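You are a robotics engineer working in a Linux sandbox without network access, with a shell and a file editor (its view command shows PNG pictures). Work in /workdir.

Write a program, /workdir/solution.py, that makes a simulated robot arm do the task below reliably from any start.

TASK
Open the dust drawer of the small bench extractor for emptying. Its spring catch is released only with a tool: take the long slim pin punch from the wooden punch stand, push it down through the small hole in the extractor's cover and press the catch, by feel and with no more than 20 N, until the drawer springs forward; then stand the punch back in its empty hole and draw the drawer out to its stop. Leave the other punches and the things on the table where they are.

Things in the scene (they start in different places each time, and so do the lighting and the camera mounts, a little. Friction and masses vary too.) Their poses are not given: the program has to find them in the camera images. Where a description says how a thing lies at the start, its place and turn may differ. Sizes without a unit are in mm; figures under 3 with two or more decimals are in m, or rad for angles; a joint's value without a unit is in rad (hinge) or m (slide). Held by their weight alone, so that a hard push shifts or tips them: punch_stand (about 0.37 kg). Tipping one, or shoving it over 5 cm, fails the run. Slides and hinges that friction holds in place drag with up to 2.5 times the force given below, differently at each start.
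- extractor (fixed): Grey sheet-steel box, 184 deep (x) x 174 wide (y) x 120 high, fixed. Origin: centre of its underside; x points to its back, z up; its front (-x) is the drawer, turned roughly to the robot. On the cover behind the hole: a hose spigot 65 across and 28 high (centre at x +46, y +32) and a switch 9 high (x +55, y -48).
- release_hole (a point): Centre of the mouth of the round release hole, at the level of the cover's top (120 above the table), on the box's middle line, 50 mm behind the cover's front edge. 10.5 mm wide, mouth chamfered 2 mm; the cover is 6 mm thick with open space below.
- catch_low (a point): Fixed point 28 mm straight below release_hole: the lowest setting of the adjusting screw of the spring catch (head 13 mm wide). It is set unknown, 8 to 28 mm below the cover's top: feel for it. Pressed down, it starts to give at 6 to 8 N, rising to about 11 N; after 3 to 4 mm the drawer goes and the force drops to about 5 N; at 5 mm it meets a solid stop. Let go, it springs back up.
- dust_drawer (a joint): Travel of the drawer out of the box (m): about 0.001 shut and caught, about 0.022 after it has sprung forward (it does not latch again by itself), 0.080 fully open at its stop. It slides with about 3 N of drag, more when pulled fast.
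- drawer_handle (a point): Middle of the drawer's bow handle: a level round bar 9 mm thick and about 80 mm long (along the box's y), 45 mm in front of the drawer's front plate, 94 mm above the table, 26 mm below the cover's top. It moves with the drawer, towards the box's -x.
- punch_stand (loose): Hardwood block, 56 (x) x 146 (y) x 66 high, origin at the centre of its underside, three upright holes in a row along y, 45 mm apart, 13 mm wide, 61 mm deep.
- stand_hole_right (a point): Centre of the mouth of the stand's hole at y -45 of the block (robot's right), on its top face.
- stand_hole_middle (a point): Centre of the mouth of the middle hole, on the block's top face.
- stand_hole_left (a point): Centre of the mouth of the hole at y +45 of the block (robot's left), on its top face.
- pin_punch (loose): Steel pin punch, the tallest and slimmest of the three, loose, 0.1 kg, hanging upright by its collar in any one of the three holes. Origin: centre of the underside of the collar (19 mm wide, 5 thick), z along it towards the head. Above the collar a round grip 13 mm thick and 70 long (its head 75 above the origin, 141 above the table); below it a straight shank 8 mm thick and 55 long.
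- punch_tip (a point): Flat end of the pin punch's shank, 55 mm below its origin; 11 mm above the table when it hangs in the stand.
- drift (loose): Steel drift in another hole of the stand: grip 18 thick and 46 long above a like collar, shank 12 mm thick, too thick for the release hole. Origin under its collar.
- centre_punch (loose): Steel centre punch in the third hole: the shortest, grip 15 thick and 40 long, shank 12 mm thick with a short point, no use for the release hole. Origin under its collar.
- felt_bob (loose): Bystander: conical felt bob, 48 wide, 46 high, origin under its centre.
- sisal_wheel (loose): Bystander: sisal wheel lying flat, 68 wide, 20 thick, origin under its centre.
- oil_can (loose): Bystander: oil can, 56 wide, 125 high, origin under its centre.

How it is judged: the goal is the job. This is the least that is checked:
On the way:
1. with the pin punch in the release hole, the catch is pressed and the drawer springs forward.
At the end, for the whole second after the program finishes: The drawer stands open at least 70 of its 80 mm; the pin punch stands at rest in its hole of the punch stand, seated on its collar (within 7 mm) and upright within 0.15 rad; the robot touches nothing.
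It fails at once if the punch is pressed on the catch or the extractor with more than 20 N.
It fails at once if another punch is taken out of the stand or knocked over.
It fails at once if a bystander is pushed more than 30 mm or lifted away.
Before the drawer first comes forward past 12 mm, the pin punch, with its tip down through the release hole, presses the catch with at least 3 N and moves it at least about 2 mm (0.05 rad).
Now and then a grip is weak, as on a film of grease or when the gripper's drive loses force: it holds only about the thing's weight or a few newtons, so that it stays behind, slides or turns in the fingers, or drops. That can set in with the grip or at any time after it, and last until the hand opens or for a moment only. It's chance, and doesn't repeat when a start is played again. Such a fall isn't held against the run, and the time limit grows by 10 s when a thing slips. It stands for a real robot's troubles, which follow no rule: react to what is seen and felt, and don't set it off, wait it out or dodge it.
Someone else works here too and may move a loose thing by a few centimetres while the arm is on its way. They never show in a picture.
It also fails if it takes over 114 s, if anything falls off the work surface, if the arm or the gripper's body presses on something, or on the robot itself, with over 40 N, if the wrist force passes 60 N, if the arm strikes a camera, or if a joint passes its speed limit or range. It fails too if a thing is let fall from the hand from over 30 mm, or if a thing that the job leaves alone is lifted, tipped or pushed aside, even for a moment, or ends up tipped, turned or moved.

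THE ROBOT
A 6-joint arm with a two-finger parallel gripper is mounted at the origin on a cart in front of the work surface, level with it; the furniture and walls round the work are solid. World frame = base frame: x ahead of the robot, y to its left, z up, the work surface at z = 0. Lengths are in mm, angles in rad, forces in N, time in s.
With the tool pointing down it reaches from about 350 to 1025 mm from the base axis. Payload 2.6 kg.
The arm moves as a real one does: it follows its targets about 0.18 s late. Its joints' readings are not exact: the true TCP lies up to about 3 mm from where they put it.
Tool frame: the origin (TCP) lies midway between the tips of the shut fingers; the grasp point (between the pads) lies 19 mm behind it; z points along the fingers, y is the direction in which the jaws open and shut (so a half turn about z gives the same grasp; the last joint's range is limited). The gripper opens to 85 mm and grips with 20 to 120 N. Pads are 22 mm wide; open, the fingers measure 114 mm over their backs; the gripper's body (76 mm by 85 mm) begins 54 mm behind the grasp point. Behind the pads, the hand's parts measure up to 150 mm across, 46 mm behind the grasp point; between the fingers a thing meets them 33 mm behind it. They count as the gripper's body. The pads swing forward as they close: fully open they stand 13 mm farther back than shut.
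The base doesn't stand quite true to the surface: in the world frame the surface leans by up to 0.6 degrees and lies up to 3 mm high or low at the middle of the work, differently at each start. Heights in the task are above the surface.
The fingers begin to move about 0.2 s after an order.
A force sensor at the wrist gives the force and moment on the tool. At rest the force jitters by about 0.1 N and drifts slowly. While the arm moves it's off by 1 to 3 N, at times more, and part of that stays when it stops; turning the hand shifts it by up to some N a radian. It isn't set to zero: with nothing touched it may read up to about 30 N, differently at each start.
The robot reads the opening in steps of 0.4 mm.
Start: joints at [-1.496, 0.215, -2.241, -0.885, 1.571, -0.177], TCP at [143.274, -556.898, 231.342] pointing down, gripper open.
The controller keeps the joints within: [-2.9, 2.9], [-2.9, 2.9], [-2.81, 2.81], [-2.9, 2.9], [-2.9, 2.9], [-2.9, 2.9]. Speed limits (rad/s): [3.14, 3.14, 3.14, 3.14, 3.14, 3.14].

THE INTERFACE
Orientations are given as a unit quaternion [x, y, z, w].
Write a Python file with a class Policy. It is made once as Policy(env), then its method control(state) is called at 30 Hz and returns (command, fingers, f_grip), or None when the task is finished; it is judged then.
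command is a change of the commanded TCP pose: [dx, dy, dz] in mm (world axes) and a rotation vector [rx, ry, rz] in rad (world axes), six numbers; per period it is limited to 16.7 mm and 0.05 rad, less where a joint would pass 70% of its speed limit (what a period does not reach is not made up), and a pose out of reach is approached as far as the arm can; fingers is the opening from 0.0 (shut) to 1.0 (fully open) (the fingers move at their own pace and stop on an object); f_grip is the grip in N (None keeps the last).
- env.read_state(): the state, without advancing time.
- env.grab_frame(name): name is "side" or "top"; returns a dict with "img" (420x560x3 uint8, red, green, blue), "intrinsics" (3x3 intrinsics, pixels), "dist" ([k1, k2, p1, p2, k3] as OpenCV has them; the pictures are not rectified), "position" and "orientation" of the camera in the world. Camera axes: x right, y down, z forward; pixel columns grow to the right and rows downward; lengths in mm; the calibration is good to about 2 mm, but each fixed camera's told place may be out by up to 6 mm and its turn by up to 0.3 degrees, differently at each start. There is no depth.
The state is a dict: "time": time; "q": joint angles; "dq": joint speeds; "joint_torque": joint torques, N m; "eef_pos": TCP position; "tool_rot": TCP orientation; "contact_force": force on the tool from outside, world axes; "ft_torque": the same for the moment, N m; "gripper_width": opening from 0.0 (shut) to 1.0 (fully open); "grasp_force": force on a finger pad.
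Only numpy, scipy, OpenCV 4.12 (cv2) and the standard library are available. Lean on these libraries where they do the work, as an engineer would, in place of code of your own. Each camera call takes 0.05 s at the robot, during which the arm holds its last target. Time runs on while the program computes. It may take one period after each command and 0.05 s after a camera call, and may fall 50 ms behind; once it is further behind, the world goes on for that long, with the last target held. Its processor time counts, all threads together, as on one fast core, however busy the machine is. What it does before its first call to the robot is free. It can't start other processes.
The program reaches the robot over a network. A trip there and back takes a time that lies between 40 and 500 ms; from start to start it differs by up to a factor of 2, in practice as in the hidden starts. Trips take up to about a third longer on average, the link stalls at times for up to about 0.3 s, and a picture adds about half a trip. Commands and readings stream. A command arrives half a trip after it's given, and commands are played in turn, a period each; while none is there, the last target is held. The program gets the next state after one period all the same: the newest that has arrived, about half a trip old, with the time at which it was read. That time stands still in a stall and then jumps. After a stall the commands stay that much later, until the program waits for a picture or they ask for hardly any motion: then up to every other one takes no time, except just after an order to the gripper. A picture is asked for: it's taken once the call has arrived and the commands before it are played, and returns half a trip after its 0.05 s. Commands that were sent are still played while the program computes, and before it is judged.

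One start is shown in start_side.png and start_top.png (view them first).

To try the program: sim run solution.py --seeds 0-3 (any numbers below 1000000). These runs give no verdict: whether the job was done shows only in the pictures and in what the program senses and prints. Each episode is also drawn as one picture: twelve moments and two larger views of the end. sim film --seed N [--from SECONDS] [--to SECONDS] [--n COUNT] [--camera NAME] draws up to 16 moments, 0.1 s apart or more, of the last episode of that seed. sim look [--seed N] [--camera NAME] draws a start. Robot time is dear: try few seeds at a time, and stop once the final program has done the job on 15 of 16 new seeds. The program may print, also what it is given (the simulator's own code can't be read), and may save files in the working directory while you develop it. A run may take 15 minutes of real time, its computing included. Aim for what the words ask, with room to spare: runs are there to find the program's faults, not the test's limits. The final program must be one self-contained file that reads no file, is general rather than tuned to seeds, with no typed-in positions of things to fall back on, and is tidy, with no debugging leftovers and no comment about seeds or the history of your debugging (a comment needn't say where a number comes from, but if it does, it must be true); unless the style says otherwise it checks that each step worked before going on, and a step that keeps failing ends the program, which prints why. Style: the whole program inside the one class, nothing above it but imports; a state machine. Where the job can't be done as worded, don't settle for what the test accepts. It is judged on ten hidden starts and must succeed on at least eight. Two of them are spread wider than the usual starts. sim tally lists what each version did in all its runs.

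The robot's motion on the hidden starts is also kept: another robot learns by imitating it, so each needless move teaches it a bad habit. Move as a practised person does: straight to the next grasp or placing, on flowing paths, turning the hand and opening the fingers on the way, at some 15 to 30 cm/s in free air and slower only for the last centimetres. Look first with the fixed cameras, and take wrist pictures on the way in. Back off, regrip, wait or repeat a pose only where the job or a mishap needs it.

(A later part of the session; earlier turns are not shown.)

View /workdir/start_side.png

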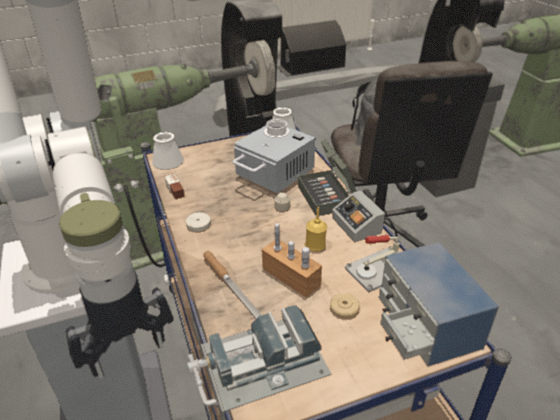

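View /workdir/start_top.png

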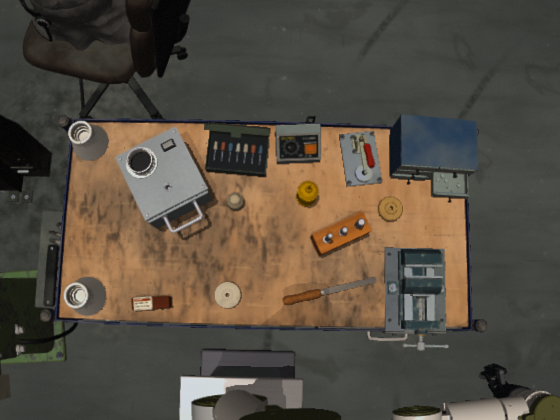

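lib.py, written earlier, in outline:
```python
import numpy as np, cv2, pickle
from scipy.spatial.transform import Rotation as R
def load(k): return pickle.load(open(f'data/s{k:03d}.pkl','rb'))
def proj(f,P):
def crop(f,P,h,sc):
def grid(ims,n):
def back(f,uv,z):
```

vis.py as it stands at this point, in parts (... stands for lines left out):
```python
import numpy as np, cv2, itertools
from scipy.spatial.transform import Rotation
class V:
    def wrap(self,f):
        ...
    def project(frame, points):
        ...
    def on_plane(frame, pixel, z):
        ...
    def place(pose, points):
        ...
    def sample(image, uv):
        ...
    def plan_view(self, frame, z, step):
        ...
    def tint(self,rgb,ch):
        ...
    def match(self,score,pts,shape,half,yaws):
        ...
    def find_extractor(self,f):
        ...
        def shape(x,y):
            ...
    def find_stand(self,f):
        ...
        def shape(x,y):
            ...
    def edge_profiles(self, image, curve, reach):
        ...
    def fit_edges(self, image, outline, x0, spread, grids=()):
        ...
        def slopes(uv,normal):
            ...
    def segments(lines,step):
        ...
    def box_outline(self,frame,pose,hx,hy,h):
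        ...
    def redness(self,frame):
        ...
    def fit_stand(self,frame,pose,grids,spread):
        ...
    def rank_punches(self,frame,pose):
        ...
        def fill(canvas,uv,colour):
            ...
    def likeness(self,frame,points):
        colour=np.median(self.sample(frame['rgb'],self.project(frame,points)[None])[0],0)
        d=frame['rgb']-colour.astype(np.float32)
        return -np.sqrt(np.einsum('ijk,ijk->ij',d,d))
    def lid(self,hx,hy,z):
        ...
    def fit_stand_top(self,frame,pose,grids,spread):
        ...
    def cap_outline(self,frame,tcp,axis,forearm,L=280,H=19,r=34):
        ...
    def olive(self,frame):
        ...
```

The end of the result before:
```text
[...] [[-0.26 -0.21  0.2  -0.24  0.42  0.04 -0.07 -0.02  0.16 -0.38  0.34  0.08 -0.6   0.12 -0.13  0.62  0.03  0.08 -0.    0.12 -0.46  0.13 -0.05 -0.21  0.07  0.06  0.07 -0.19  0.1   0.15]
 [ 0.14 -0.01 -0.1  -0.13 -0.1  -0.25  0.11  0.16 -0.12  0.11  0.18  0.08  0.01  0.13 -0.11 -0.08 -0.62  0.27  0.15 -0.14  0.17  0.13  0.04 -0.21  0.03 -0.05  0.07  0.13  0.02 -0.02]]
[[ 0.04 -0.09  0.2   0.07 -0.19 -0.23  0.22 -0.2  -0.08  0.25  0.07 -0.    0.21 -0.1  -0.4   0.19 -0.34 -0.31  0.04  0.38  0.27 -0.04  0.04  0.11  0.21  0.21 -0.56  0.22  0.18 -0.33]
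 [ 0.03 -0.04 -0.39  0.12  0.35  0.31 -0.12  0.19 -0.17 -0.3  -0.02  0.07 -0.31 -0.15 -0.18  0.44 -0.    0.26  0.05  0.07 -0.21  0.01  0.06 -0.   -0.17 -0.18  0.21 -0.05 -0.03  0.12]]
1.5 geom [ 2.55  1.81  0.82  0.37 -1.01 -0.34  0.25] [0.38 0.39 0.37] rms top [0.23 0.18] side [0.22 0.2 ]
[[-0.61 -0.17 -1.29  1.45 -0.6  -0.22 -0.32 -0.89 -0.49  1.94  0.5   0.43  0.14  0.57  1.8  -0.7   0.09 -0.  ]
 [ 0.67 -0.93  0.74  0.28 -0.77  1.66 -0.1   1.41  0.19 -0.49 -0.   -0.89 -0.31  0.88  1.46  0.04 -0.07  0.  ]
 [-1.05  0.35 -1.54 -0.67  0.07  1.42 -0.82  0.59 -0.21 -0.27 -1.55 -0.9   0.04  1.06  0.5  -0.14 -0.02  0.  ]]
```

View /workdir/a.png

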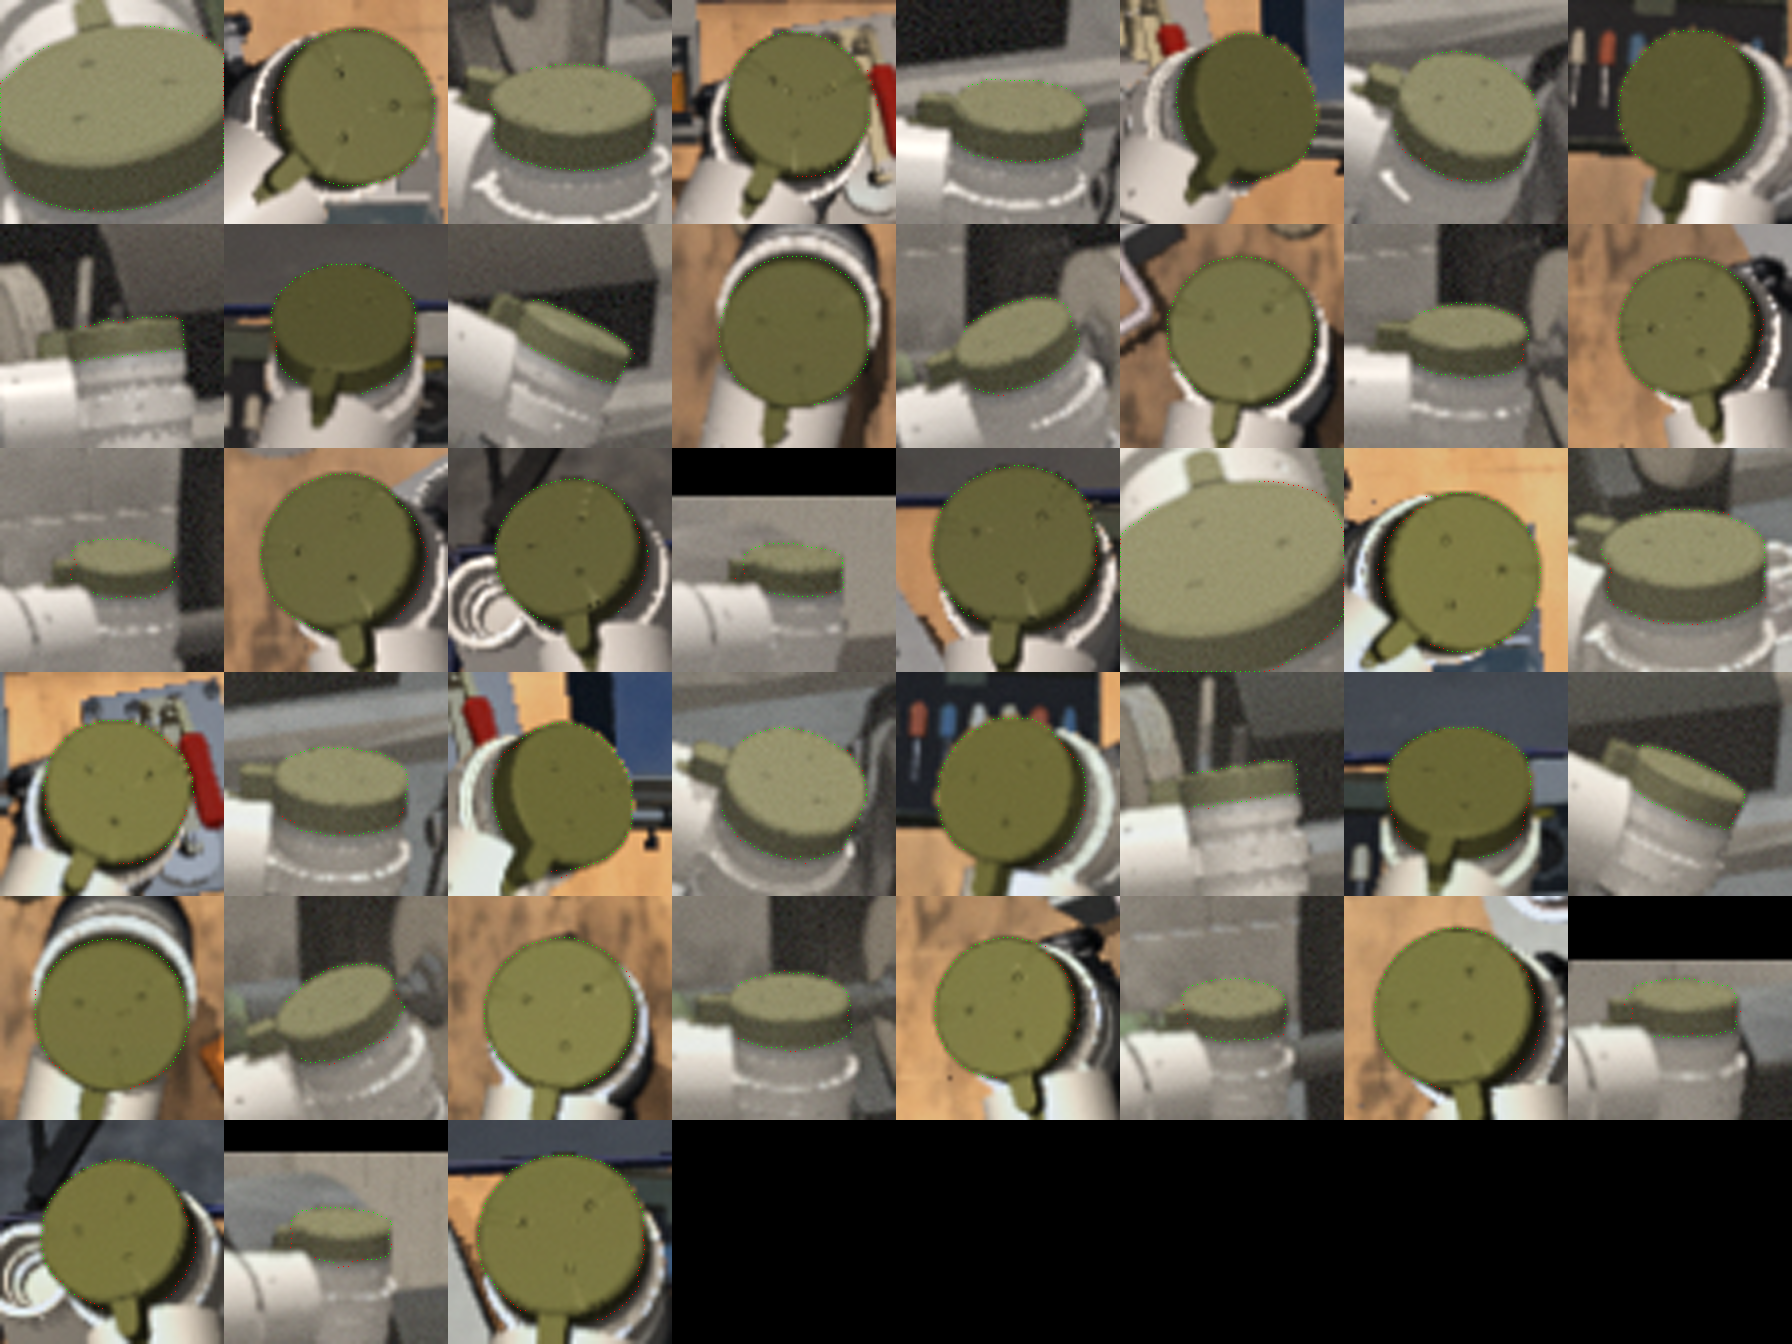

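```bash
cd /workdir; cat > solution.py <<'EOF'
import itertools

import cv2
import numpy as np
from scipy.optimize import least_squares
from scipy.spatial.transform import Rotation


class Policy:
    """Releases the extractor's catch with the pin punch, puts the punch back and opens the drawer.

    A state machine: each state is a generator method that yields one command per period and
    returns the next state. Units are mm, rad, N and s.

    The told camera poses are too coarse for the release hole. So the round cap on the wrist is
    sighted wherever the arm pauses, and camera poses, table plane and targets are adjusted together.
    """

    DT = 1 / 30
    UP = np.array([0.0, 0.0, 1.0])
    TIME_LIMIT = 112.0
    MAX_ENTRIES = 5

    # Robot
    START_TCP = (143.274, -556.898, 231.342)
    START_YAW = -1.319
    FULL_OPENING = 85.0
    CAP_BACK, CAP_OUT, CAP_ASIDE = 285.7, 1.5, 0.7  # centre of the wrist cap's face from the TCP
    CAP_RINGS = ((0.0, 31.5), (2.5, 34.0), (19.0, 34.0))  # depth below that face, radius
    FREE_SPEED = 270.0
    ACCELERATION = 600.0

    # Extractor, in its own frame
    COVER = (92.5, 87.0, 120.0)  # half depth, half width, height
    HOLE = (-42.5, 0.0, 120.0)
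    HANDLE = (-143.0, 0.0, 94.0)  # at zero travel
    SPRUNG, STOP = 22.0, 80.0

    # Stand and punches
    STAND = (28.0, 73.0, 66.0)
    SLOTS = (-45.0, 0.0, 45.0)
    PUNCHES = ((6.5, 141.0), (9.0, 117.0), (7.5, 111.0))  # grip radius, head height; pin punch first
    SHANK = 55.0
    GRASP_HEIGHT = 30.0  # TCP above the underside of the collar
    CARRY_HEIGHT = 160.0  # of the punch's tip

    # The adjustment's unknowns, with their prior spreads
    UNKNOWNS = {
        "top": (3.5, 3.5, 3.5, 0.003, 0.003, 0.003),  # camera shift and turn
        "side": (3.5, 3.5, 3.5, 0.003, 0.003, 0.003),
        "table": (2.0, 0.005, 0.005),  # height and slopes
        "wrist": (0.0015, 0.0015),  # error of the tool axis
        "hole": (30.0, 30.0),
        "slot": (30.0, 30.0),
        "held": (10.0, 30.0),  # the punch's origin along the tool's x and z
    }

    def __init__(self, env):
        self.env = env
        self.state = None
        self.stale = 0
        self.pos = np.array(self.START_TCP)
        self.rot = self._pointing_down(self.START_YAW)
        self.opening = self.FULL_OPENING
        self.grip = 60.0
        self.tare = np.zeros(3)

        self.spread = np.concatenate(list(self.UNKNOWNS.values()))
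        self.solution = np.zeros(len(self.spread))
        self.est = self._unpack(self.solution)
        self.sightings = []
        self.held_sightings = []
        self.grasped_at = None
        self.lean = 0.0

        self.released = False
        self.travel = self.SPRUNG
        self.misses = 0
        self.entries = {}
        self.running = self._survey()

    def control(self, state):
        fresh = self.state is None or state["time"] > self.state["time"]
        self.stale = 0 if fresh else self.stale + 1
        self.state = state
        if state["time"] > self.TIME_LIMIT:
            return self._give_up("out of time")
        while True:
            try:
                return next(self.running), self.opening / self.FULL_OPENING, self.grip
            except StopIteration as done:
                following = done.value
            if following is None:
                return None
            name = following.__name__.strip("_")
            self.entries[name] = self.entries.get(name, 0) + 1
            if self.entries[name] > self.MAX_ENTRIES:
                return self._give_up(f"the step '{name}' keeps failing")
            self.running = following()

    @staticmethod
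    def _give_up(reason):
        print("Stopped:", reason)

    # ------------------------------------------------------------------ states

    def _survey(self):
        """Find the extractor, the stand and the pin punch in both cameras."""
        top, side = self._picture("top"), self._picture("side")
        self.backdrop = side
        box, stand = self._find_extractor(top, side), self._find_stand(top, side)
        if box is None or stand is None:
            print("Cannot make out the", "extractor" if box is None else "punch stand")
            yield from self._hold(0.3)
            return self._survey
        self.box_yaw, self.stand_yaw = box[0][2], stand[0][2]
        ranks = self._rank_slots(top, stand[0]) + self._rank_slots(side, stand[1])
        self.slot_point = (0.0, self.SLOTS[ranks.argmin()], self.STAND[2])
        self.first_guess = {"hole": self._place(box[0], self.HOLE), "slot": self._place(stand[0], self.slot_point)}
        self.stand_first = self.stand_now = stand[1]
        for frame, box_pose, stand_pose in zip((top, side), box, stand):
            for key, point in (("hole", self._place(box_pose, self.HOLE)),
                               ("slot", self._place(stand_pose, self.slot_point))):
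                self._add_sighting(frame, lambda est, key=key: self._landmark(est, key), self._project(frame, point), 0.25)
        self._sight_cap(side, 0.8)
        self._adjust()
        return self._reach_punch

    def _reach_punch(self):
        """Go above the pin punch and look again, as the stand may have been moved."""
        self.opening = 40.0
        above = self._slot() + 95 * self.UP
        yield from self._move(self._arch(above, 205.0), self._jaws_along(self._stand_heading()))
        side, top = yield from self._look("side", "top")
        self._sight_cap(side)
        self._sight_cap(top)
        self._adjust()
        if not self._track_stand(side):
            return self._reach_punch
        return self._grasp_punch

    def _grasp_punch(self):
        """Lower the fingers round the grip, close them and check the thickness."""
        slot = self._slot()
        yield from self._move([slot + 80 * self.UP, slot + self.GRASP_HEIGHT * self.UP],
                              self._jaws_along(self._stand_heading()), speed=110.0, corner=8.0,
                              abort=lambda: self._force()[2] > 10)
        if self._force()[2] <= 10:
            yield from self._close(60.0)
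            if 10.5 < self._width() < 13.4:
                self.grasped_at = (*self._tool(), self._stand_shift())
                self.held_sightings, self.lean = [], 0.0
                self._adjust()
                return self._carry_to_hole
        print(f"Missed the pin punch (opening {self._width():.1f} mm)")
        yield from self._open(40.0)
        return self._reach_punch

    def _carry_to_hole(self):
        """Bring the tip above the release hole and measure how the punch sits in the fingers."""
        yield from self._carry(self._landmark(self.est, "hole") + 36 * self.UP, self.box_yaw)
        if self._empty():
            return self._find_punch
        side, top = yield from self._look("side", "top")
        self._sight_cap(side)
        self._sight_cap(top)
        self._adjust()
        self._sight_held_punch(side)
        self.backdrop = side
        return self._find_punch if self._empty() else self._enter_hole

    def _enter_hole(self):
        """Feel the tip into the release hole."""
        hole = self._landmark(self.est, "hole")
        entered = yield from self._feel_into(hole, self.box_yaw, speed=4.0, lead=2.2)
        if self._empty():
            return self._find_punch
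        return self._press_catch if entered else self._carry_to_hole

    def _press_catch(self):
        """Feel for the catch and press until its force falls away."""
        mouth = self._landmark(self.est, "hole")[2]
        peak, touched_at, deadline = 0.0, None, self.state["time"] + 16
        while self.state["time"] < deadline and not self._empty():
            force, depth = self._force()[2], mouth - self._tip()[2]
            peak = max(peak, force)
            if touched_at is None and force > 3:
                touched_at = depth
            if peak > 8 and force < peak - 3 or force > 14.5 or depth > 42:
                break
            if touched_at is None:
                yield self._creep(-self.UP, 8.0, 5.0, give=True)
            else:
                yield self._creep(-self.UP, np.clip(0.25 * (16.5 - force), 0, 2.5), 5.0, give=True)
        self.released = peak > 8
        return self._carry_to_stand

    def _carry_to_stand(self):
        """Bring the punch above its slot; check on the drawer, the stand and the punch."""
        yield from self._carry(self._slot() + 70 * self.UP, self._stand_heading())
        if self._empty():
            return self._find_punch
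        side, top = yield from self._look("side", "top")
        self._sight_cap(side)
        self._sight_cap(top)
        self._adjust()
        self._sight_held_punch(side)
        travel = self._see_drawer(side, top)
        if travel is not None:
            self.released, self.travel = travel > 12, travel
        if not self.released:
            print("The drawer has not sprung forward")
            return self._carry_to_hole
        return self._stand_punch if self._track_stand(side) else self._carry_to_stand

    def _stand_punch(self):
        """Lower the punch into its slot until the collar sits, then let go."""
        slot = self._slot()
        entered = yield from self._feel_into(slot, self._stand_heading(), speed=10.0, lead=5.0)
        if self._empty():
            return self._find_punch
        if not entered:
            return self._carry_to_stand
        rest = self.SHANK - 2.5 - (slot[2] - self._tip(self.pos, self.rot)[2])
        yield from self._move([self.pos - rest * self.UP], speed=80.0, abort=lambda: self._force()[2] > 6)
        while self._force()[2] < 2.5 and slot[2] - self._tip()[2] < self.SHANK + 12:
            yield self._creep(-self.UP, 5.0, 3.0)
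        if slot[2] - self._tip()[2] < self.SHANK - 7:
            print("The punch does not go down into its slot")
            return self._carry_to_stand
        yield from self._open(32.0)
        return self._grasp_handle

    def _grasp_handle(self):
        """Take the handle's bar between the jaws."""
        self.opening = 32.0
        goal = self._handle(self.travel) - 12 * self.UP
        yield from self._move(self._arch(goal, 185.0), self._jaws_along(self.box_yaw), slow_ends=(0.0, 35.0))
        yield from self._close(30.0)
        if 6.0 < self._width() < 11.0:
            return self._pull_drawer
        print(f"Missed the handle (opening {self._width():.1f} mm)")
        return self._check_drawer

    def _pull_drawer(self):
        """Draw the drawer out until its stop is felt."""
        shut = self._handle(0.0)
        out = self._handle(1.0) - shut
        yield from self._move([self.pos + (self.STOP - 4 - (self.pos - shut) @ out) * out], speed=70.0,
                              abort=lambda: -self._force() @ out > 20)
        deadline = self.state["time"] + 4
        while self.state["time"] < deadline and (self._tool()[0] - shut) @ out < self.STOP + 6:
            if (self._tool()[0] - shut) @ out > self.STOP - 5 and -self._force() @ out > 12:
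                break
            yield self._creep(out, 7.0, 6.0)
        self.travel = min((self._tool()[0] - shut) @ out - (self._width() - 8) / 2, self.STOP)
        return self._check_drawer

    def _check_drawer(self):
        """Let go, rise clear and see that the drawer stands open."""
        yield from self._open(32.0)
        yield from self._move([np.append(self.pos[:2], 160.0)])
        side, = yield from self._look("side")
        travel = self._see_drawer(side)
        if travel is not None:
            self.travel = travel
        if self.travel < self.STOP - 6:
            print(f"The drawer is only {self.travel:.0f} mm out")
            return self._grasp_handle
        print("Done: the punch is back in its slot and the drawer is out")
        return None

    def _find_punch(self):
        print("The punch has left the fingers")
        yield from self._hold(0.1)
        return self._reach_punch

    # ------------------------------------------------------------------ motion

    @staticmethod
    def _pointing_down(yaw):
        return Rotation.from_euler("xz", [np.pi, yaw])

    def _jaws_along(self, heading):
        return self._pointing_down(heading - np.pi / 2)

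    def _tool(self):
        return np.array(self.state["eef_pos"]), Rotation.from_quat(self.state["tool_rot"])

    def _force(self):
        return self.state["contact_force"] - self.tare

    def _width(self):
        return self.state["gripper_width"] * self.FULL_OPENING

    def _empty(self):
        return self._width() < 5.0

    def _step(self, pos, rot=None):
        """The command that takes the commanded pose to the given one."""
        rot = self.rot if rot is None else rot
        command = np.append(pos - self.pos, (rot * self.rot.inv()).as_rotvec())
        self.pos, self.rot = np.array(pos), rot
        return command

    def _hold(self, seconds):
        for _ in range(round(seconds / self.DT)):
            yield np.zeros(6)

    def _arch(self, goal, height):
        """Waypoints up to a safe height, across, and down to the goal."""
        if np.linalg.norm((goal - self.pos)[:2]) < 3:
            return [goal]
        return [np.append(self.pos[:2], max(height, self.pos[2])), np.append(goal[:2], max(height, goal[2])), goal]

    def _move(self, waypoints, rot=None, speed=FREE_SPEED, corner=45.0, slow_ends=(0.0, 0.0), abort=None):
        """Follow the waypoints with rounded corners, turning the hand while it moves sideways.

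        slow_ends gives the lengths at the start and the end that are covered gently.
        """
        corners = [self.pos]
        for point in waypoints:
            if np.linalg.norm(point - corners[-1]) > 0.05:
                corners.append(point)
        if len(corners) < 2:
            corners.append(self.pos + 0.05 * self.UP)
        path, t = [corners[0]], np.linspace(0, 1, 15)[:, None]
        for before, at, after in zip(corners, corners[1:], corners[2:]):
            a, b = (at + (p - at) * min(0.49, corner / np.linalg.norm(p - at)) if p is not corners[0] and p is not corners[-1]
                    else at + (p - at) * min(0.99, corner / np.linalg.norm(p - at)) for p in (before, after))
            path.extend((1 - t) ** 2 * a + 2 * t * (1 - t) * at + t ** 2 * b)
        path = np.array(path + [corners[-1]])
        along = np.append(0, np.cumsum(np.linalg.norm(np.diff(path, axis=0), axis=1)))
        s = np.linspace(0, along[-1], int(along[-1]) + 8)
        path = np.stack([np.interp(s, along, column) for column in path.T], 1)

        turn = np.zeros(3) if rot is None else (rot * self.rot.inv()).as_rotvec()
        progress = np.append(0, np.cumsum(np.linalg.norm(np.diff(path, axis=0) * [1, 1, 0.02], axis=1)))
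        progress /= progress[-1]
        bend = np.linalg.norm(np.gradient(np.gradient(path, s, axis=0), s, axis=0), axis=1)
        limit = np.minimum(speed, np.sqrt(2 * self.ACCELERATION / (bend + 1e-6)))
        limit = np.minimum(limit, 0.9 / (np.linalg.norm(turn) * np.gradient(progress, s) + 1e-9))
        limit = np.where(s < slow_ends[0], np.minimum(limit, 6 + 3.5 * s), limit)
        limit = np.where(s < slow_ends[0], np.minimum(limit, 90.0), limit)
        limit = np.where(s[-1] - s < slow_ends[1], np.minimum(limit, 90.0), limit)
        limit[[0, -1]] = 0
        gain = 2 * self.ACCELERATION * s
        squared = np.minimum(np.minimum.accumulate(limit ** 2 - gain) + gain,
                             np.minimum.accumulate((limit ** 2 + gain)[::-1])[::-1] - gain)
        v = np.sqrt(np.maximum(squared, 0))
        times = np.append(0, np.cumsum(2 * np.diff(s) / (v[1:] + v[:-1])))
        reached = np.interp(np.arange(-4, times[-1] / self.DT + 5) * self.DT, times, s)
        first = self.rot
        for here in np.convolve(reached, np.ones(5) / 5, "valid")[1:]:
            if abort is not None and abort():
                return
            yield self._step(np.array([np.interp(here, s, column) for column in path.T]),
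                             Rotation.from_rotvec(turn * np.interp(here, s, progress)) * first)

    def _creep(self, direction, speed, lead, give=False):
        """One slow step that never takes the command more than `lead` past the latest reading.

        This bounds the force on contact however late the readings are. With `give`, the hand also
        yields to side forces.
        """
        room = lead - (self.pos - self.state["eef_pos"]) @ direction
        step = direction * np.clip(room, 0, speed * self.DT)
        if give:
            sideways = self._force() * [1, 1, 0]
            size = np.linalg.norm(sideways)
            step = step + sideways / (size + 1e-9) * np.clip(0.5 * (size - 1.0), 0, 1.5) * self.DT
        return self._step(self.pos + step * (self.stale < 3))

    def _close(self, grip):
        self.opening, self.grip = 0.0, grip
        steady, deadline = 0, self.state["time"] + 2.5
        started = last = self._width()
        while steady < 3 and self.state["time"] < deadline:
            yield np.zeros(6)
            if not self.stale:
                steady = steady + 1 if abs(self._width() - last) < 0.5 and self._width() < started - 1 else 0
                last = self._width()

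    def _open(self, opening):
        wanted, deadline = min(opening - 1, self._width() + 4), self.state["time"] + 2
        self.opening = opening
        while self._width() < wanted and self.state["time"] < deadline:
            yield np.zeros(6)

    def _look(self, *cameras):
        """Let the arm settle, take pictures, and zero the force and the commanded pose."""
        yield from self._hold(0.25)
        frames = [self._picture(name) for name in cameras]
        self.tare = np.array(self.state["contact_force"])
        if np.linalg.norm(self.pos - self.state["eef_pos"]) > 1.0 and np.abs(self.state["dq"]).max() < 0.003:
            self.pos, self.rot = self._tool()
        return frames

    def _tip(self, pos=None, rot=None):
        """Where the held punch's tip is, by default at the latest reading."""
        if pos is None:
            pos, rot = self._tool()
        return self._held_point(self.est, pos, rot, self.SHANK)

    def _upright(self, tip, heading):
        """The tool pose that holds the punch upright with its tip at the given point."""
        rot = self._jaws_along(heading) * Rotation.from_euler("y", -self.lean)
        return tip - self._tip(np.zeros(3), rot), rot

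    def _carry(self, tip, heading):
        """Lift the punch straight out of whatever it is in and bring its tip to the given point."""
        goal, rot = self._upright(tip, heading)
        height = goal[2] + self.CARRY_HEIGHT - tip[2]
        sunk = max(0.0, 122.0 - self._tip(self.pos, self.rot)[2])
        yield from self._move(self._arch(goal, height + 10), rot, corner=40.0, slow_ends=(min(sunk, 60.0), 0.0),
                              abort=self._empty)

    def _feel_into(self, mouth, heading, speed, lead):
        """Lower the tip into a hole; after a touch on the rim, lift and try beside it."""
        view = (mouth - self.backdrop["position"]) * [1, 1, 0]
        view /= np.linalg.norm(view)
        across = np.cross(self.UP, view)
        ring = [3.8 * (np.cos(a) * view + np.sin(a) * across) for a in np.radians([0, 180, 60, 240, 120, 300])]
        aim = mouth
        for _ in range(9):
            goal, rot = self._upright(aim + 3.5 * self.UP, heading)
            waypoints = [np.append(goal[:2], max(goal[2] + 0.5, min(self.pos[2] - 10, goal[2] + 55))), goal]
            if self.pos[2] < goal[2]:
                waypoints.insert(0, np.append(self.pos[:2], goal[2] + 0.5))
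            yield from self._move(waypoints, rot, speed=120.0 if self.pos[2] > goal[2] + 8 else 15.0, corner=8.0,
                                  abort=self._empty)
            deadline, touched = self.state["time"] + 8, None
            while self.state["time"] < deadline:
                if self._empty():
                    return False
                if mouth[2] - self._tip()[2] > 5.0:
                    return True
                force = self._force()
                if touched is None and force[2] > 2.5 and self._tool()[0][2] < goal[2] + 1:
                    touched = self.state["time"]
                    deadline = touched + 2.0
                pace = speed if touched is None else np.clip(0.3 * (9.0 - force[2]), 0, 2.5)
                yield self._creep(-self.UP, pace, lead if touched is None else lead + 1, give=touched is not None)
            print("Touched the rim of the hole")
            if not ring:
                break
            aim = mouth + ring.pop(0)
        return False

    # ------------------------------------------------------------------ estimation

    def _unpack(self, solution):
        sizes = np.cumsum([len(spread) for spread in self.UNKNOWNS.values()])
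        return dict(zip(self.UNKNOWNS, np.split(solution * self.spread, sizes[:-1])))

    def _landmark(self, est, key):
        """The release hole's mouth, or the pin punch's slot where it was first seen."""
        point = self.first_guess[key] + np.append(est[key], 0)
        return point + self._table_height(est, point) * self.UP

    @staticmethod
    def _table_height(est, point):
        return est["table"] @ [1.0, point[0] - 570.0, point[1]]

    def _stand_shift(self):
        return self._place(self.stand_now, self.slot_point) - self._place(self.stand_first, self.slot_point)

    def _slot(self):
        return self._landmark(self.est, "slot") + self._stand_shift()

    def _stand_heading(self):
        return self.stand_yaw + self.stand_now[2] - self.stand_first[2]

    def _handle(self, travel):
        offset = self._place((0, 0, self.box_yaw), np.subtract(self.HANDLE, self.HOLE) - [travel, 0, 0])
        return self._landmark(self.est, "hole") + offset + self.est["table"][1:] @ offset[:2] * self.UP

    def _held_point(self, est, pos, rot, below):
        """A point on the held punch's axis, `below` its origin."""
        local = np.array([est["held"][0] + below * np.sin(self.lean), 0,
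                          self.GRASP_HEIGHT + est["held"][1] + below * np.cos(self.lean)])
        return pos + rot.apply(local) + np.append(est["wrist"], 0) * local[2]

    @staticmethod
    def _corrected(frame, est):
        error = est[frame["name"]]
        return dict(frame, position=frame["position"] + error[:3], rot=cv2.Rodrigues(error[3:])[0] @ frame["rot"])

    def _add_sighting(self, frame, point, pixel, sigma, into=None):
        """Record that point(est) was seen at a pixel."""
        def residual(est):
            return (self._project(self._corrected(frame, est), point(est)) - pixel) / sigma
        (self.sightings if into is None else into).append(residual)

    def _adjust(self):
        """Robust least squares over all sightings and priors."""
        def residuals(solution):
            est = self._unpack(solution)
            parts = [solution] + [sighting(est) for sighting in self.sightings + self.held_sightings]
            if self.grasped_at is not None:
                pos, rot, shift = self.grasped_at
                gap = self._held_point(est, pos, rot, 0.0) - self._landmark(est, "slot") - shift
                parts.append(rot.inv().apply(gap)[[0, 2]] / [0.6, 0.4])
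            return np.concatenate(parts)

        start = self.solution
        base = residuals(start)
        slope = np.stack([(residuals(start + 0.1 * unit) - base) / 0.1 for unit in np.eye(len(start))], 1)
        fit = least_squares(lambda step: base + slope @ step, 0 * start, lambda step: slope.copy(), loss="huber",
                            f_scale=2.5, max_nfev=15)
        self.solution = start + fit.x
        self.est = self._unpack(self.solution)

    # ------------------------------------------------------------------ seeing things

    def _find_extractor(self, top, side):
        """The extractor's pose (x, y, yaw) as each camera has it, or None."""
        rgb, points = self._plan_view(top, (400, 960), (-560, 560), self.COVER[2], 8.0)
        tint = np.log((rgb[..., 0] + 8) / (rgb[..., 2] + 8))
        grey = np.clip((np.percentile(tint, 65) - tint) / 0.45, 0, 1)
        light = rgb.mean(2)
        dark = np.clip(1.6 - light / (0.35 * np.percentile(light, 70)), 0, 1)

        def shape(x, y, yaw):
            outside, from_spigot = np.maximum(abs(x) - self.COVER[0], abs(y) - self.COVER[1]), np.hypot(x - 52, y - 38)
            cover, surround, bore = (m / m.sum() for m in (
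                (outside < 0) & (from_spigot > 36), (outside > 0) & (outside < 24), from_spigot < 22))
            return cover - surround, 0.5 * bore - cover

        pose = self._match((grey, dark), points, shape, 150.0, np.radians(np.arange(-50, 81, 6)))
        plain = [[x, y, self.COVER[2]] for x in (-65, -45, -20, 0) for y in (-60, -40, -25, 25, 40, 60)]
        lid = self._lid(*self.COVER)
        rim = self._along(lid, 5.0)
        shifts = np.arange(-16, 17, 2.0)
        pose, quality = self._fit_edges(self._likeness(top, self._place(pose, plain)),
                                        lambda x: self._project(top, self._place(x, rim)), pose, (10, 10, 0.1),
                                        (shifts, shifts, np.arange(-0.1, 0.11, 0.02)))
        if quality < 0.45:
            return None
        image, shifts = self._likeness(side, self._place(pose, plain)), np.arange(-30, 31, 1.5)
        xy, _ = self._fit_edges(image, lambda x: self._project(side, self._place((*x, pose[2]), rim)), pose[:2],
                                (20, 20), (shifts, shifts))
        near = self._along(lid[1:3], 4.0)
        xy, _ = self._fit_edges(image, lambda x: self._project(side, self._place((*x, pose[2]), near)), xy, (20, 20))
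        return pose, np.append(xy, pose[2])

    def _find_stand(self, top, side):
        """The stand's pose as each camera has it, or None."""
        pose = self._match_stand(top, np.array([600.0, -50.0, 0.0]), (280, 450), np.arange(-84, 90, 8), flat=True)
        pose, _ = self._fit_stand(top, pose)
        face = self._place(pose, [[x, y, self.STAND[2]] for x in (-17, 17) for y in range(-60, 61, 10)])
        rim, shifts = self._along(self._lid(*self.STAND), 3.0), np.arange(-6, 7, 1.5)
        pose, quality = self._fit_edges(self._likeness(top, face), lambda x: self._project(top, self._place(x, rim)),
                                        pose, (10, 10, 0.1), (shifts, shifts, np.arange(-0.06, 0.07, 0.02)))
        seen, side_quality = self._fit_stand(side, self._match_stand(side, pose, (80, 80), np.arange(-8, 9, 8)))
        if min(quality, side_quality) < 0.35 or np.linalg.norm((seen - pose)[:2]) > 28:
            return None
        return pose, seen

    def _track_stand(self, side):
        """Follow the stand in the side camera; False if it is not to be seen."""
        pose, quality = self._fit_stand(side, self._match_stand(side, self.stand_now, (90, 90), np.arange(-32, 33, 8)))
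        if quality < 0.35:
            print("Cannot make out the punch stand")
            return False
        moved = np.linalg.norm(self._place(pose, self.slot_point) - self._place(self.stand_now, self.slot_point))
        if moved > 1.2:
            self.stand_now = pose
        return True

    def _match_stand(self, frame, around, reach, turns, flat=False):
        """Coarse search for the stand's red-brown silhouette near a pose; `flat` leaves out its sides."""
        hx, hy, height = self.STAND
        margin = np.add(reach, 0 if flat else 110)
        rgb, points = self._plan_view(frame, around[0] + np.array([-1, 1]) * margin[0],
                                      around[1] + np.array([-1, 1]) * margin[1], height / (1 if flat else 2), 6.0)
        tint = np.log((rgb[..., 0] + 8) / (rgb[..., 1] + 8))
        wood = np.log(self._wood_ratio(frame))
        red = np.clip((tint - wood) / (0.45 * wood), 0, 1)
        ray = np.append(around[:2], height / 2) - frame["position"]
        smear = (0 if flat else height / 2) * ray / ray[2]

        def shape(x, y, yaw):
            dx, dy, _ = self._place((0, 0, -yaw), smear)
            outside = np.min([np.maximum(abs(x - k * dx) - hx, abs(y - k * dy) - hy) for k in np.linspace(-1, 1, 7)], 0)
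            body, surround = outside < 0, (outside > 0) & (outside < 16)
            return [body / body.sum() - surround / surround.sum()]

        return self._match([red], points, shape, 100.0 if flat else 140.0, around[2] + np.radians(turns))

    def _fit_stand(self, frame, pose):
        """Fit the block's silhouette in a colour difference that is zero on the table, lit or shaded."""
        hx, hy, height = self.STAND
        image = np.maximum(frame["rgb"] @ np.float32([1, -self._wood_ratio(frame), 0]), -6)
        corners = np.array(list(itertools.product((-hx, hx), (-hy, hy), (0.0, height))))
        shifts = np.arange(-14, 15, 2.0)
        for grid in ((shifts, shifts, np.arange(-0.15, 0.16, 0.03)), None):
            pixels = self._project(frame, self._place(pose, corners)).astype(np.float32)
            hull = corners[cv2.convexHull(pixels, returnPoints=False)[:, 0]]
            rim = self._along(zip(hull, np.roll(hull, -1, 0)), 3.0)
            pose, quality = self._fit_edges(image, lambda x: self._project(frame, self._place(x, rim)), pose,
                                            (15, 15, 0.1), grid)
        return pose, quality

    def _rank_slots(self, frame, pose):
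        """Draw the three punches in every order; the misfit with the pin punch in each slot."""
        angles = np.linspace(0, 2 * np.pi, 16, endpoint=False)
        ring = np.stack([np.cos(angles), np.sin(angles), 0 * angles], 1)
        slots = self._place(pose, [[0, y, 0] for y in self.SLOTS])
        hx, hy, height = self.STAND

        def cylinder(base, radius, *levels):
            return np.vstack([base + ring * radius + z * self.UP for z in levels])

        zone = np.vstack([cylinder(slot, 16, height, 146) for slot in slots])
        pixels = self._project(frame, zone)
        corner = np.floor(pixels.min(0)).astype(int)
        w, h = np.ceil(pixels.max(0)).astype(int) - corner + 1

        def fill(canvas, points, colour):
            fine = (self._project(frame, points) - corner + 0.5) * 4 - 0.5
            cv2.fillConvexPoly(canvas, cv2.convexHull((fine * 16).astype(np.int32)), colour, shift=4)

        mask = np.zeros((4 * h, 4 * w), np.uint8)
        fill(mask, zone, 1)
        mask = mask[2::4, 2::4] > 0
        seen = frame["rgb"][corner[1]:corner[1] + h, corner[0]:corner[0] + w][mask] @ [[0, 2], [0, 0], [1, -2]]
        misfit = np.full(3, np.inf)
        for order in itertools.permutations(range(3)):
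            canvas = np.zeros((4 * h, 4 * w, 3), np.uint8)
            fill(canvas, self._place(pose, list(itertools.product((-hx, hx), (-hy, hy), (0, height)))), (255, 0, 0))
            for i in np.argsort(-np.linalg.norm(slots - frame["position"], axis=1)):
                radius, head = self.PUNCHES[order[i]]
                fill(canvas, cylinder(slots[i], 9.3, height, height + 5), (0, 255, 0))
                fill(canvas, cylinder(slots[i], radius - 0.3, height + 5, head - 2), (0, 255, 0))
                fill(canvas, cylinder(slots[i], radius - 1, head - 1), (0, 0, 255))
            parts = cv2.resize(canvas, (w, h), interpolation=cv2.INTER_AREA) / 255
            parts = np.column_stack([cv2.GaussianBlur(parts, (0, 0), 0.6)[mask], np.ones(len(seen))])
            error = seen - parts @ np.linalg.lstsq(parts, seen, rcond=None)[0]
            misfit[order.index(0)] = min(misfit[order.index(0)], np.log(np.abs(error).mean(0)).sum())
        return misfit

    def _sight_cap(self, frame, sigma=0.25):
        """Locate the olive cap on the wrist, leaving out the tab that points to the forearm."""
        pos, rot = self._tool()
        axis, heading = rot.apply(self.UP), self.state["q"][0]
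        aside = np.cross(axis, [np.cos(heading), np.sin(heading), 0])
        aside /= np.linalg.norm(aside)
        out = np.cross(aside, axis)
        centre = pos - self.CAP_BACK * axis + self.CAP_OUT * out + self.CAP_ASIDE * aside
        angles = np.linspace(0, 2 * np.pi, 48, endpoint=False)
        ring = np.cos(angles)[:, None] * out + np.sin(angles)[:, None] * aside
        pixels = self._project(frame, np.vstack([centre + depth * axis + radius * ring for depth, radius in self.CAP_RINGS]))
        hull = cv2.convexHull(pixels.astype(np.float32), returnPoints=False)[:, 0]
        hull = np.append(hull, hull[0])
        length = np.append(0, np.cumsum(np.linalg.norm(np.diff(pixels[hull], axis=0), axis=1)))
        spots = np.arange(0, length[-1], 1.2)
        spots = spots[np.interp(spots, length, np.cos(angles)[hull % len(angles)]) > -0.9]
        here, ahead, behind = (np.stack([np.interp(spots + k, length, column, period=length[-1])
                                         for column in pixels[hull].T], 1) for k in (0, 0.5, -0.5))
        outline, shifts = np.array([here, here + ahead - behind]), np.arange(-9, 9.1, 0.5)
        shift, quality = self._fit_edges(frame["rgb"] @ np.float32([-0.6, 1, -0.4]), lambda x: outline + x, (0, 0),
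                                         (5, 5), (shifts, shifts))
        if quality > 0.5:
            self._add_sighting(frame, lambda est: centre - self.CAP_BACK * np.append(est["wrist"], 0),
                               self._project(frame, centre) + shift, sigma)

    def _sight_held_punch(self, side):
        """Locate the held punch against the remembered backdrop, and notice if it has slipped."""
        pos, rot = self._tool()
        camera = self._corrected(side, self.est)
        origin = self._held_point(self.est, pos, rot, 0.0)
        down = (self._held_point(self.est, pos, rot, 1.0) - origin)
        across = np.cross(down, origin - camera["position"])
        across /= np.linalg.norm(across)
        rows, columns = np.mgrid[-70:131:1.0, -55:55.1:1.0]
        points = origin + rows[..., None] * down + columns[..., None] * across
        pixels = self._project(camera, points)
        now, before = self._sample(side["rgb"], pixels), self._sample(self.backdrop["rgb"], pixels)
        change = np.linalg.norm(now - before * np.median((now + 1) / (before + 1)), axis=2)
        change = change / (change + 15)
        visible = ((points - pos) @ rot.apply(self.UP) > 10).astype(np.float32)
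        change = (change - cv2.blur(change, (31, 1))) * visible

        y, x = np.mgrid[-66:67:1.0, -32:33:1.0]
        tilts = np.radians(np.arange(-16, 17, 2.0))
        scores = []
        for tilt in tilts:
            s, off = y * np.cos(tilt) + x * np.sin(tilt), abs(x * np.cos(tilt) - y * np.sin(tilt))
            outside = np.minimum(np.maximum(off - np.where(s < 0, 6.5, 4.0), s - self.SHANK),
                                 np.maximum(off - 9.5, abs(s + 2.5) - 2.5))
            weight = np.clip(-outside + 0.5, 0, 1) - 0.7 * np.clip(np.minimum(outside - 1, 8 - outside), 0, 1)
            scores.append(cv2.filter2D(change, -1, np.float32(weight), borderType=cv2.BORDER_CONSTANT))
        scores = np.array(scores) * ((rows > -25) & (rows < 48) & (abs(columns) < 25))
        in_place = scores[len(tilts) // 2] * ((abs(rows) <= 2) & (abs(columns) <= 5))
        slipped = scores.max() > 1.15 * in_place.max() + 15
        k, i, j = np.unravel_index(scores.argmax(), scores.shape) if slipped else (
            len(tilts) // 2, *np.unravel_index(in_place.argmax(), in_place.shape))
        left, best, right = scores[k, i, j - 1:j + 2]
        self.note = (slipped, best, scores.max(), rows[i, j], columns[i, j], tilts[k], now, change)
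        if best < 50:
            return
        found = points[i, j] + across * np.clip(0.5 * (left - right) / min(left - 2 * best + right, -1e-6), -1, 1)
        if slipped:
            print("The punch has slipped in the fingers")
            self.grasped_at, self.held_sightings = None, []
            seen_share = rot.apply([1, 0, 0]) @ across
            self.lean += tilts[k] * seen_share / (seen_share ** 2 + 0.03)
        middle = found + 20 * (np.cos(tilts[k]) * down + np.sin(tilts[k]) * across)
        self._add_sighting(side, lambda est: self._held_point(est, pos, rot, 20.0), self._project(camera, middle),
                           np.array([0.2, 0.8]), self.held_sightings)
        self._adjust()

    def _see_drawer(self, *frames):
        """The drawer's travel, from the handle's bar as a thin pale ridge; None if unclear."""
        travels = np.arange(-8.0, 92.0)
        shut = self._handle(0.0)
        out = self._handle(1.0) - shut
        bars = shut + travels[:, None, None] * out + np.linspace(-28, 28, 15)[:, None] * np.cross(out, self.UP)
        score = np.zeros(len(travels))
        for frame in frames:
            pixels = self._project(self._corrected(frame, self.est), bars)
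            normal = (pixels[0, -1] - pixels[0, 0]) @ [[0, -1], [1, 0]]
            normal *= 3.2 / np.linalg.norm(normal)
            steel = frame["rgb"] @ np.float32([-0.8, 0, 1.2])
            bar, left, right = (self._sample(steel, pixels + k * normal) for k in (0, -1, 1))
            score += np.maximum(np.median(np.minimum(bar - left, bar - right), 1), 0)
        self.note2 = score
        return travels[score.argmax()] if score.max() > 8 else None

    # ------------------------------------------------------------------ image tools

    def _picture(self, name):
        frame = dict(self.env.grab_frame(name), name=name)
        self.state = self.env.read_state()
        frame["rgb"] = frame["img"].astype(np.float32)
        frame["rot"] = Rotation.from_quat(frame["orientation"]).as_matrix()
        return frame

    @staticmethod
    def _project(frame, points):
        local = (np.asarray(points, float) - frame["position"]) @ frame["rot"]
        xy = local[..., :2] / local[..., 2:]
        r2 = (xy * xy).sum(-1, keepdims=True)
        (k1, k2, _, _, k3), matrix = frame["dist"], frame["intrinsics"]
        return xy * (1 + r2 * (k1 + r2 * (k2 + r2 * k3))) * matrix.diagonal()[:2] + matrix[:2, 2]

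    @staticmethod
    def _place(pose, points):
        """Points of a thing standing at pose (x, y, yaw), in the world."""
        c, s = np.cos(pose[2]), np.sin(pose[2])
        return np.asarray(points, float) @ [[c, s, 0], [-s, c, 0], [0, 0, 1]] + [pose[0], pose[1], 0]

    @staticmethod
    def _sample(image, pixels):
        return cv2.remap(image, pixels.astype(np.float32), None, cv2.INTER_LINEAR, borderMode=cv2.BORDER_REPLICATE)

    def _plan_view(self, frame, xs, ys, z, step):
        """The picture laid out on a level plane, and that plane's grid of points."""
        x, y = np.meshgrid(np.arange(*xs, step), np.arange(*ys, step), indexing="ij")
        points = np.dstack([x, y, np.full(x.shape, z)])
        return self._sample(frame["rgb"], self._project(frame, points)), points

    def _wood_ratio(self, frame):
        """Red over green of the table top."""
        rgb, _ = self._plan_view(frame, (400, 700), (-300, 300), 0.0, 12.0)
        return np.percentile((rgb[..., 0] + 1) / (rgb[..., 1] + 1), 55)

    def _likeness(self, frame, points):
        """An image that is highest where the colour is that of the given points."""
        colour = np.median(self._sample(frame["rgb"], self._project(frame, points)[None])[0], 0)
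        difference = frame["rgb"] - colour
        return -np.sqrt(np.einsum("ijk,ijk->ij", difference, difference))

    @staticmethod
    def _match(maps, points, shape, radius, yaws):
        """The pose at which the kernels shape(x, y, yaw) answer most to the plan-view maps."""
        step = points[1, 0, 0] - points[0, 0, 0]
        n = int(radius / step)
        x, y = np.mgrid[-n:n + 1, -n:n + 1] * step
        answers = []
        for yaw in yaws:
            kernels = shape(x * np.cos(yaw) + y * np.sin(yaw), y * np.cos(yaw) - x * np.sin(yaw), yaw)
            answers.append(sum(cv2.filter2D(np.float32(image), -1, np.float32(kernel), borderType=cv2.BORDER_CONSTANT)
                               for image, kernel in zip(maps, kernels)))
        k, i, j = np.unravel_index(np.argmax(answers), np.shape(answers))
        return np.append(points[i, j, :2], yaws[k])

    @staticmethod
    def _lid(hx, hy, z):
        """The back, right, front and left edges of a box's top."""
        corners = np.array([[hx, hy, z], [hx, -hy, z], [-hx, -hy, z], [-hx, hy, z]])
        return list(zip(corners, np.roll(corners, -1, 0)))

    @staticmethod
    def _along(lines, step):
        """Points along the lines, each paired with a point just ahead of it."""
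        pairs = []
        for start, end in lines:
            length = np.linalg.norm(end - start)
            s = np.linspace(6, length - 6, int(length / step))[:, None] / length
            pairs.append([start + (s + ahead) * (end - start) for ahead in (0, 1 / length)])
        return np.concatenate(pairs, 1)

    def _edge_profiles(self, image, curve, reach):
        """How steeply the image falls outward across a curve, every quarter pixel within reach."""
        pixels, along = curve[0], curve[1] - curve[0]
        along /= np.linalg.norm(along, axis=1, keepdims=True)
        normal = along @ [[0, -1], [1, 0]]
        offsets = np.arange(-reach - 0.5, reach + 0.51, 0.25)
        lines = pixels[:, None] + offsets[:, None] * normal[:, None]
        profile = sum(self._sample(image, lines + k * along[:, None]) for k in (-0.8, 0, 0.8))
        inside = ((pixels > 3) & (pixels < np.subtract(image.shape[::-1], 4))).all(1)
        return pixels, normal, offsets[2:-2], np.maximum(profile[:, :-4] - profile[:, 4:], 0) * inside[:, None]

    def _fit_edges(self, image, outline, guess, spread, grid=None):
        """Fit outline(x) to the edge of a bright region; returns x and the share of the outline found.

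        An optional grid of steps from the guess is searched first.
        """
        x, spread = np.array(guess, float), np.array(spread, float)

        def slopes(pixels, normal):
            return np.stack([((outline(x + 0.01 * step)[0] - pixels) * normal).sum(1) / 0.01
                             for step in np.diag(spread)], 1)

        if grid is not None:
            steps = np.stack(np.meshgrid(*grid), -1).reshape(-1, len(grid))
            pixels, normal, offsets, fall = self._edge_profiles(image, outline(x), 13)
            fall = fall / (fall + 0.5 * np.median(fall.max(1)) + 1e-3)
            index = ((steps / spread) @ slopes(pixels, normal).T - offsets[0]) * 4 + 0.5
            x += steps[fall[np.arange(len(fall)), np.clip(index.astype(int), 0, len(offsets) - 1)].sum(1).argmax()]
        for reach in (2.5, 2.0, 2.0):
            pixels, normal, offsets, fall = self._edge_profiles(image, outline(x), reach)
            nearest = offsets[(fall * np.exp(-2 * (offsets / reach) ** 2)).argmax(1), None]
            peak = offsets[(fall * (abs(offsets - nearest) < 0.6)).argmax(1), None]
            strength = (fall * (abs(offsets - nearest) < 0.6)).max(1)
            mass = np.maximum(fall - 0.5 * strength[:, None], 0) * (abs(offsets - peak) < 1.3)
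            found = mass @ offsets / (mass.sum(1) + 1e-9)
            trust = np.clip(strength / (0.5 * np.percentile(strength, 70) + 1e-6), 0, 1) ** 2
            slope, step = slopes(pixels, normal), np.zeros(len(x))
            for scale in (1.0, 0.6, 0.4):
                weight = 4 * trust / (1 + ((found - slope @ step) / scale) ** 2)
                step = np.linalg.solve(slope.T @ (slope * weight[:, None]) + np.eye(len(x)),
                                       slope.T @ (weight * found) - (x - guess) / spread)
            x += step * spread
        return x, np.mean(trust * (abs(found - slope @ step) < 0.6))
EOF
cat > wrap.py <<'EOF'


import pickle as _pk, os as _os, time as _tm
_Base = Policy
class Policy(_Base):
    def __init__(s, env):
        super().__init__(env); s.L=[]; s.P=[]; s.N=[]; s.cur=None
    def _picture(s,name):
        f=super()._picture(name); s.P.append(({k:v for k,v in f.items() if k!='rgb'},s.state,s.running.__name__)); return f
    def _sight_held_punch(s,side):
        t0=s._tip().copy(); h0=s._landmark(s.est,'hole'); r=super()._sight_held_punch(side)
        print('   held',np.round(s.note[:6],2),'rel change',((s._tip()-s._landmark(s.est,'hole'))-(t0-h0)).round(2),s.est['held'].round(1),round(s.lean,3)); s.N.append(s.note); return r
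    def _see_drawer(s,*f):
        r=super()._see_drawer(*f); print('   drawer',r,s.note2.max().round(1),'felt',round(s.travel,1)); return r
    def _track_stand(s,side):
        r=super()._track_stand(side); print('   stand shift',s._stand_shift().round(1),round(s.stand_now[2]-s.stand_first[2],3)); return r
    def control(s,st):
        r=super().control(st)
        if s.running is not s.cur:
            s.cur=s.running; print(f"{s.state['time']:.1f} {s.cur.__name__}",end='\n')
        s.L.append((st,s.pos.copy(),s.tare.copy(),s.running.__name__,s.opening,s._tip() if hasattr(s,'first_guess') else 0,s._landmark(s.est,'hole') if hasattr(s,'first_guess') else 0))
        if r is None:
            if s.sightings: print('   res',np.abs(np.concatenate([g(s.est) for g in s.sightings+s.held_sightings])).max().round(1),len(s.sightings))
            _os.makedirs('runs',exist_ok=True)
            tag='%d_%d'%tuple(np.abs(s.P[0][0]['position'][:2]*10)); print('   tag',tag)
            _pk.dump(dict(L=s.L,P=s.P,N=s.N,est=s.est),open(f'runs/{tag}.pkl','wb'))
        return r
EOF
cat > off.py <<'EOF'
from lib import *
import time
from solution import Policy
np.set_printoptions(suppress=True,precision=2,linewidth=200)
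st0=pickle.load(open('ex/e1.pkl','rb'))[1][0]['st']
class Env:
    def __init__(s,d): s.d=d
    def grab_frame(s,c): return s.d[c]
    def read_state(s): return st0
if __name__=='__main__':
  cv2.setNumThreads(1)
  for k in range(16):
    p=Policy(Env(load(k))); t=time.process_time(); p.control(st0)
    print(k,p.slot_point[1],p._slot(),p._landmark(p.est,'hole'),round(p.stand_yaw,2),round(p.box_yaw,2),len(p.sightings),np.concatenate([g(p.est) for g in p.sightings]),round(time.process_time()-t,2))
EOF
python3 off.py
```

```text
0 -45.0 [ 500.34 -216.48   65.53] [619.72 252.01 118.69] 0.24 0.68 5 [ 0.14 -0.22 -0.05  0.13 -0.33 -0.19  0.15  0.02  0.09  0.19] 1.29
1 0.0 [ 637.08 -129.33   66.33] [620.73 210.46 120.14] 0.23 0.35 5 [-0.01  0.1  -0.06  0.02  0.12 -0.06  0.05  0.08 -0.22 -0.09] 1.06
2 0.0 [ 608.73 -160.9    66.08] [598.31 211.45 120.14] 0.02 0.38 5 [-0.09  0.38  0.06 -0.28  0.44 -0.07 -0.27  0.08 -0.3   0.18] 1.3
3 45.0 [ 536.57 -143.42   66.23] [588.6  192.07 118.57] 0.39 0.56 5 [ 0.18  0.33 -0.18 -0.34  0.3  -0.68 -0.26  0.45 -0.14  0.29] 1.17
4 0.0 [ 490.37 -137.46   66.77] [638.94 228.79 120.43] 0.49 0.37 5 [-0.02  0.16 -0.04 -0.27  0.19 -0.07 -0.25  0.18  0.15 -0.4 ] 1.22
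5 45.0 [535.16   5.34  66.37] [636.04 201.63 120.48] 0.44 0.59 5 [-0.09  0.24  0.06 -0.3   0.31  0.02 -0.32  0.07  0.22 -0.09] 1.2
6 -45.0 [ 626.67 -162.35   67.07] [619.44 211.72 119.41] 0.35 0.48 5 [ 0.32 -0.45 -0.43  0.45 -0.66 -0.29  0.56  0.37  0.04  0.18] 1.26
7 0.0 [499.98 -60.96  65.9 ] [609.18 251.98 118.99] -0.12 0.62 5 [ 0.13  0.11 -0.11 -0.17  0.05 -0.39 -0.11  0.26  0.07  0.01] 1.29
8 -45.0 [ 640.14 -207.92   65.71] [618.26 255.22 119.65] 0.44 0.43 5 [ 0.01  0.05  0.01  0.03  0.05 -0.06  0.02 -0.03  0.03  0.29] 1.22
9 -45.0 [451.09 -87.42  65.28] [638.47 198.31 118.6 ] -0.18 0.62 5 [ 0.08  0.26 -0.03 -0.06  0.23 -0.41 -0.09  0.06 -0.07  0.64] 1.15
10 45.0 [508.67  42.39  66.06] [640.01 204.64 119.53] 0.14 0.4 5 [ 0.23 -0.06 -0.27  0.09 -0.14 -0.47  0.19  0.43  0.04  0.27] 1.21
11 0.0 [ 629.05 -116.41   66.15] [584.19 222.22 119.02] 0.56 0.36 5 [ 0.08  0.36 -0.04 -0.48  0.37 -0.5  -0.44  0.37  0.1   0.37] 1.17
12 0.0 [585.38 -30.92  65.77] [596.52 263.14 118.54] 0.52 0.41 5 [ 0.06  0.77 -0.06 -0.76  0.84 -0.77 -0.71  0.61  0.13  0.28] 1.16
13 -45.0 [549.3  -77.86  65.86] [637.88 252.94 118.6 ] 0.53 0.44 5 [ 0.23 -0.2  -0.23  0.27 -0.34 -0.42  0.34  0.2   0.09  0.34] 1.27
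14 45.0 [540.35 -84.31  65.18] [635.27 207.11 118.2 ] 0.18 0.65 5 [ 0.13  0.38 -0.03 -0.43  0.39 -0.59 -0.39  0.26  0.17  0.43] 1.23
15 -45.0 [ 448.01 -139.14   64.71] [621.56 246.68 118.12] 0.17 0.37 5 [ 0.14 -0.13  0.01  0.15 -0.22 -0.25  0.12 -0.09  0.2   0.72] 1.13
```

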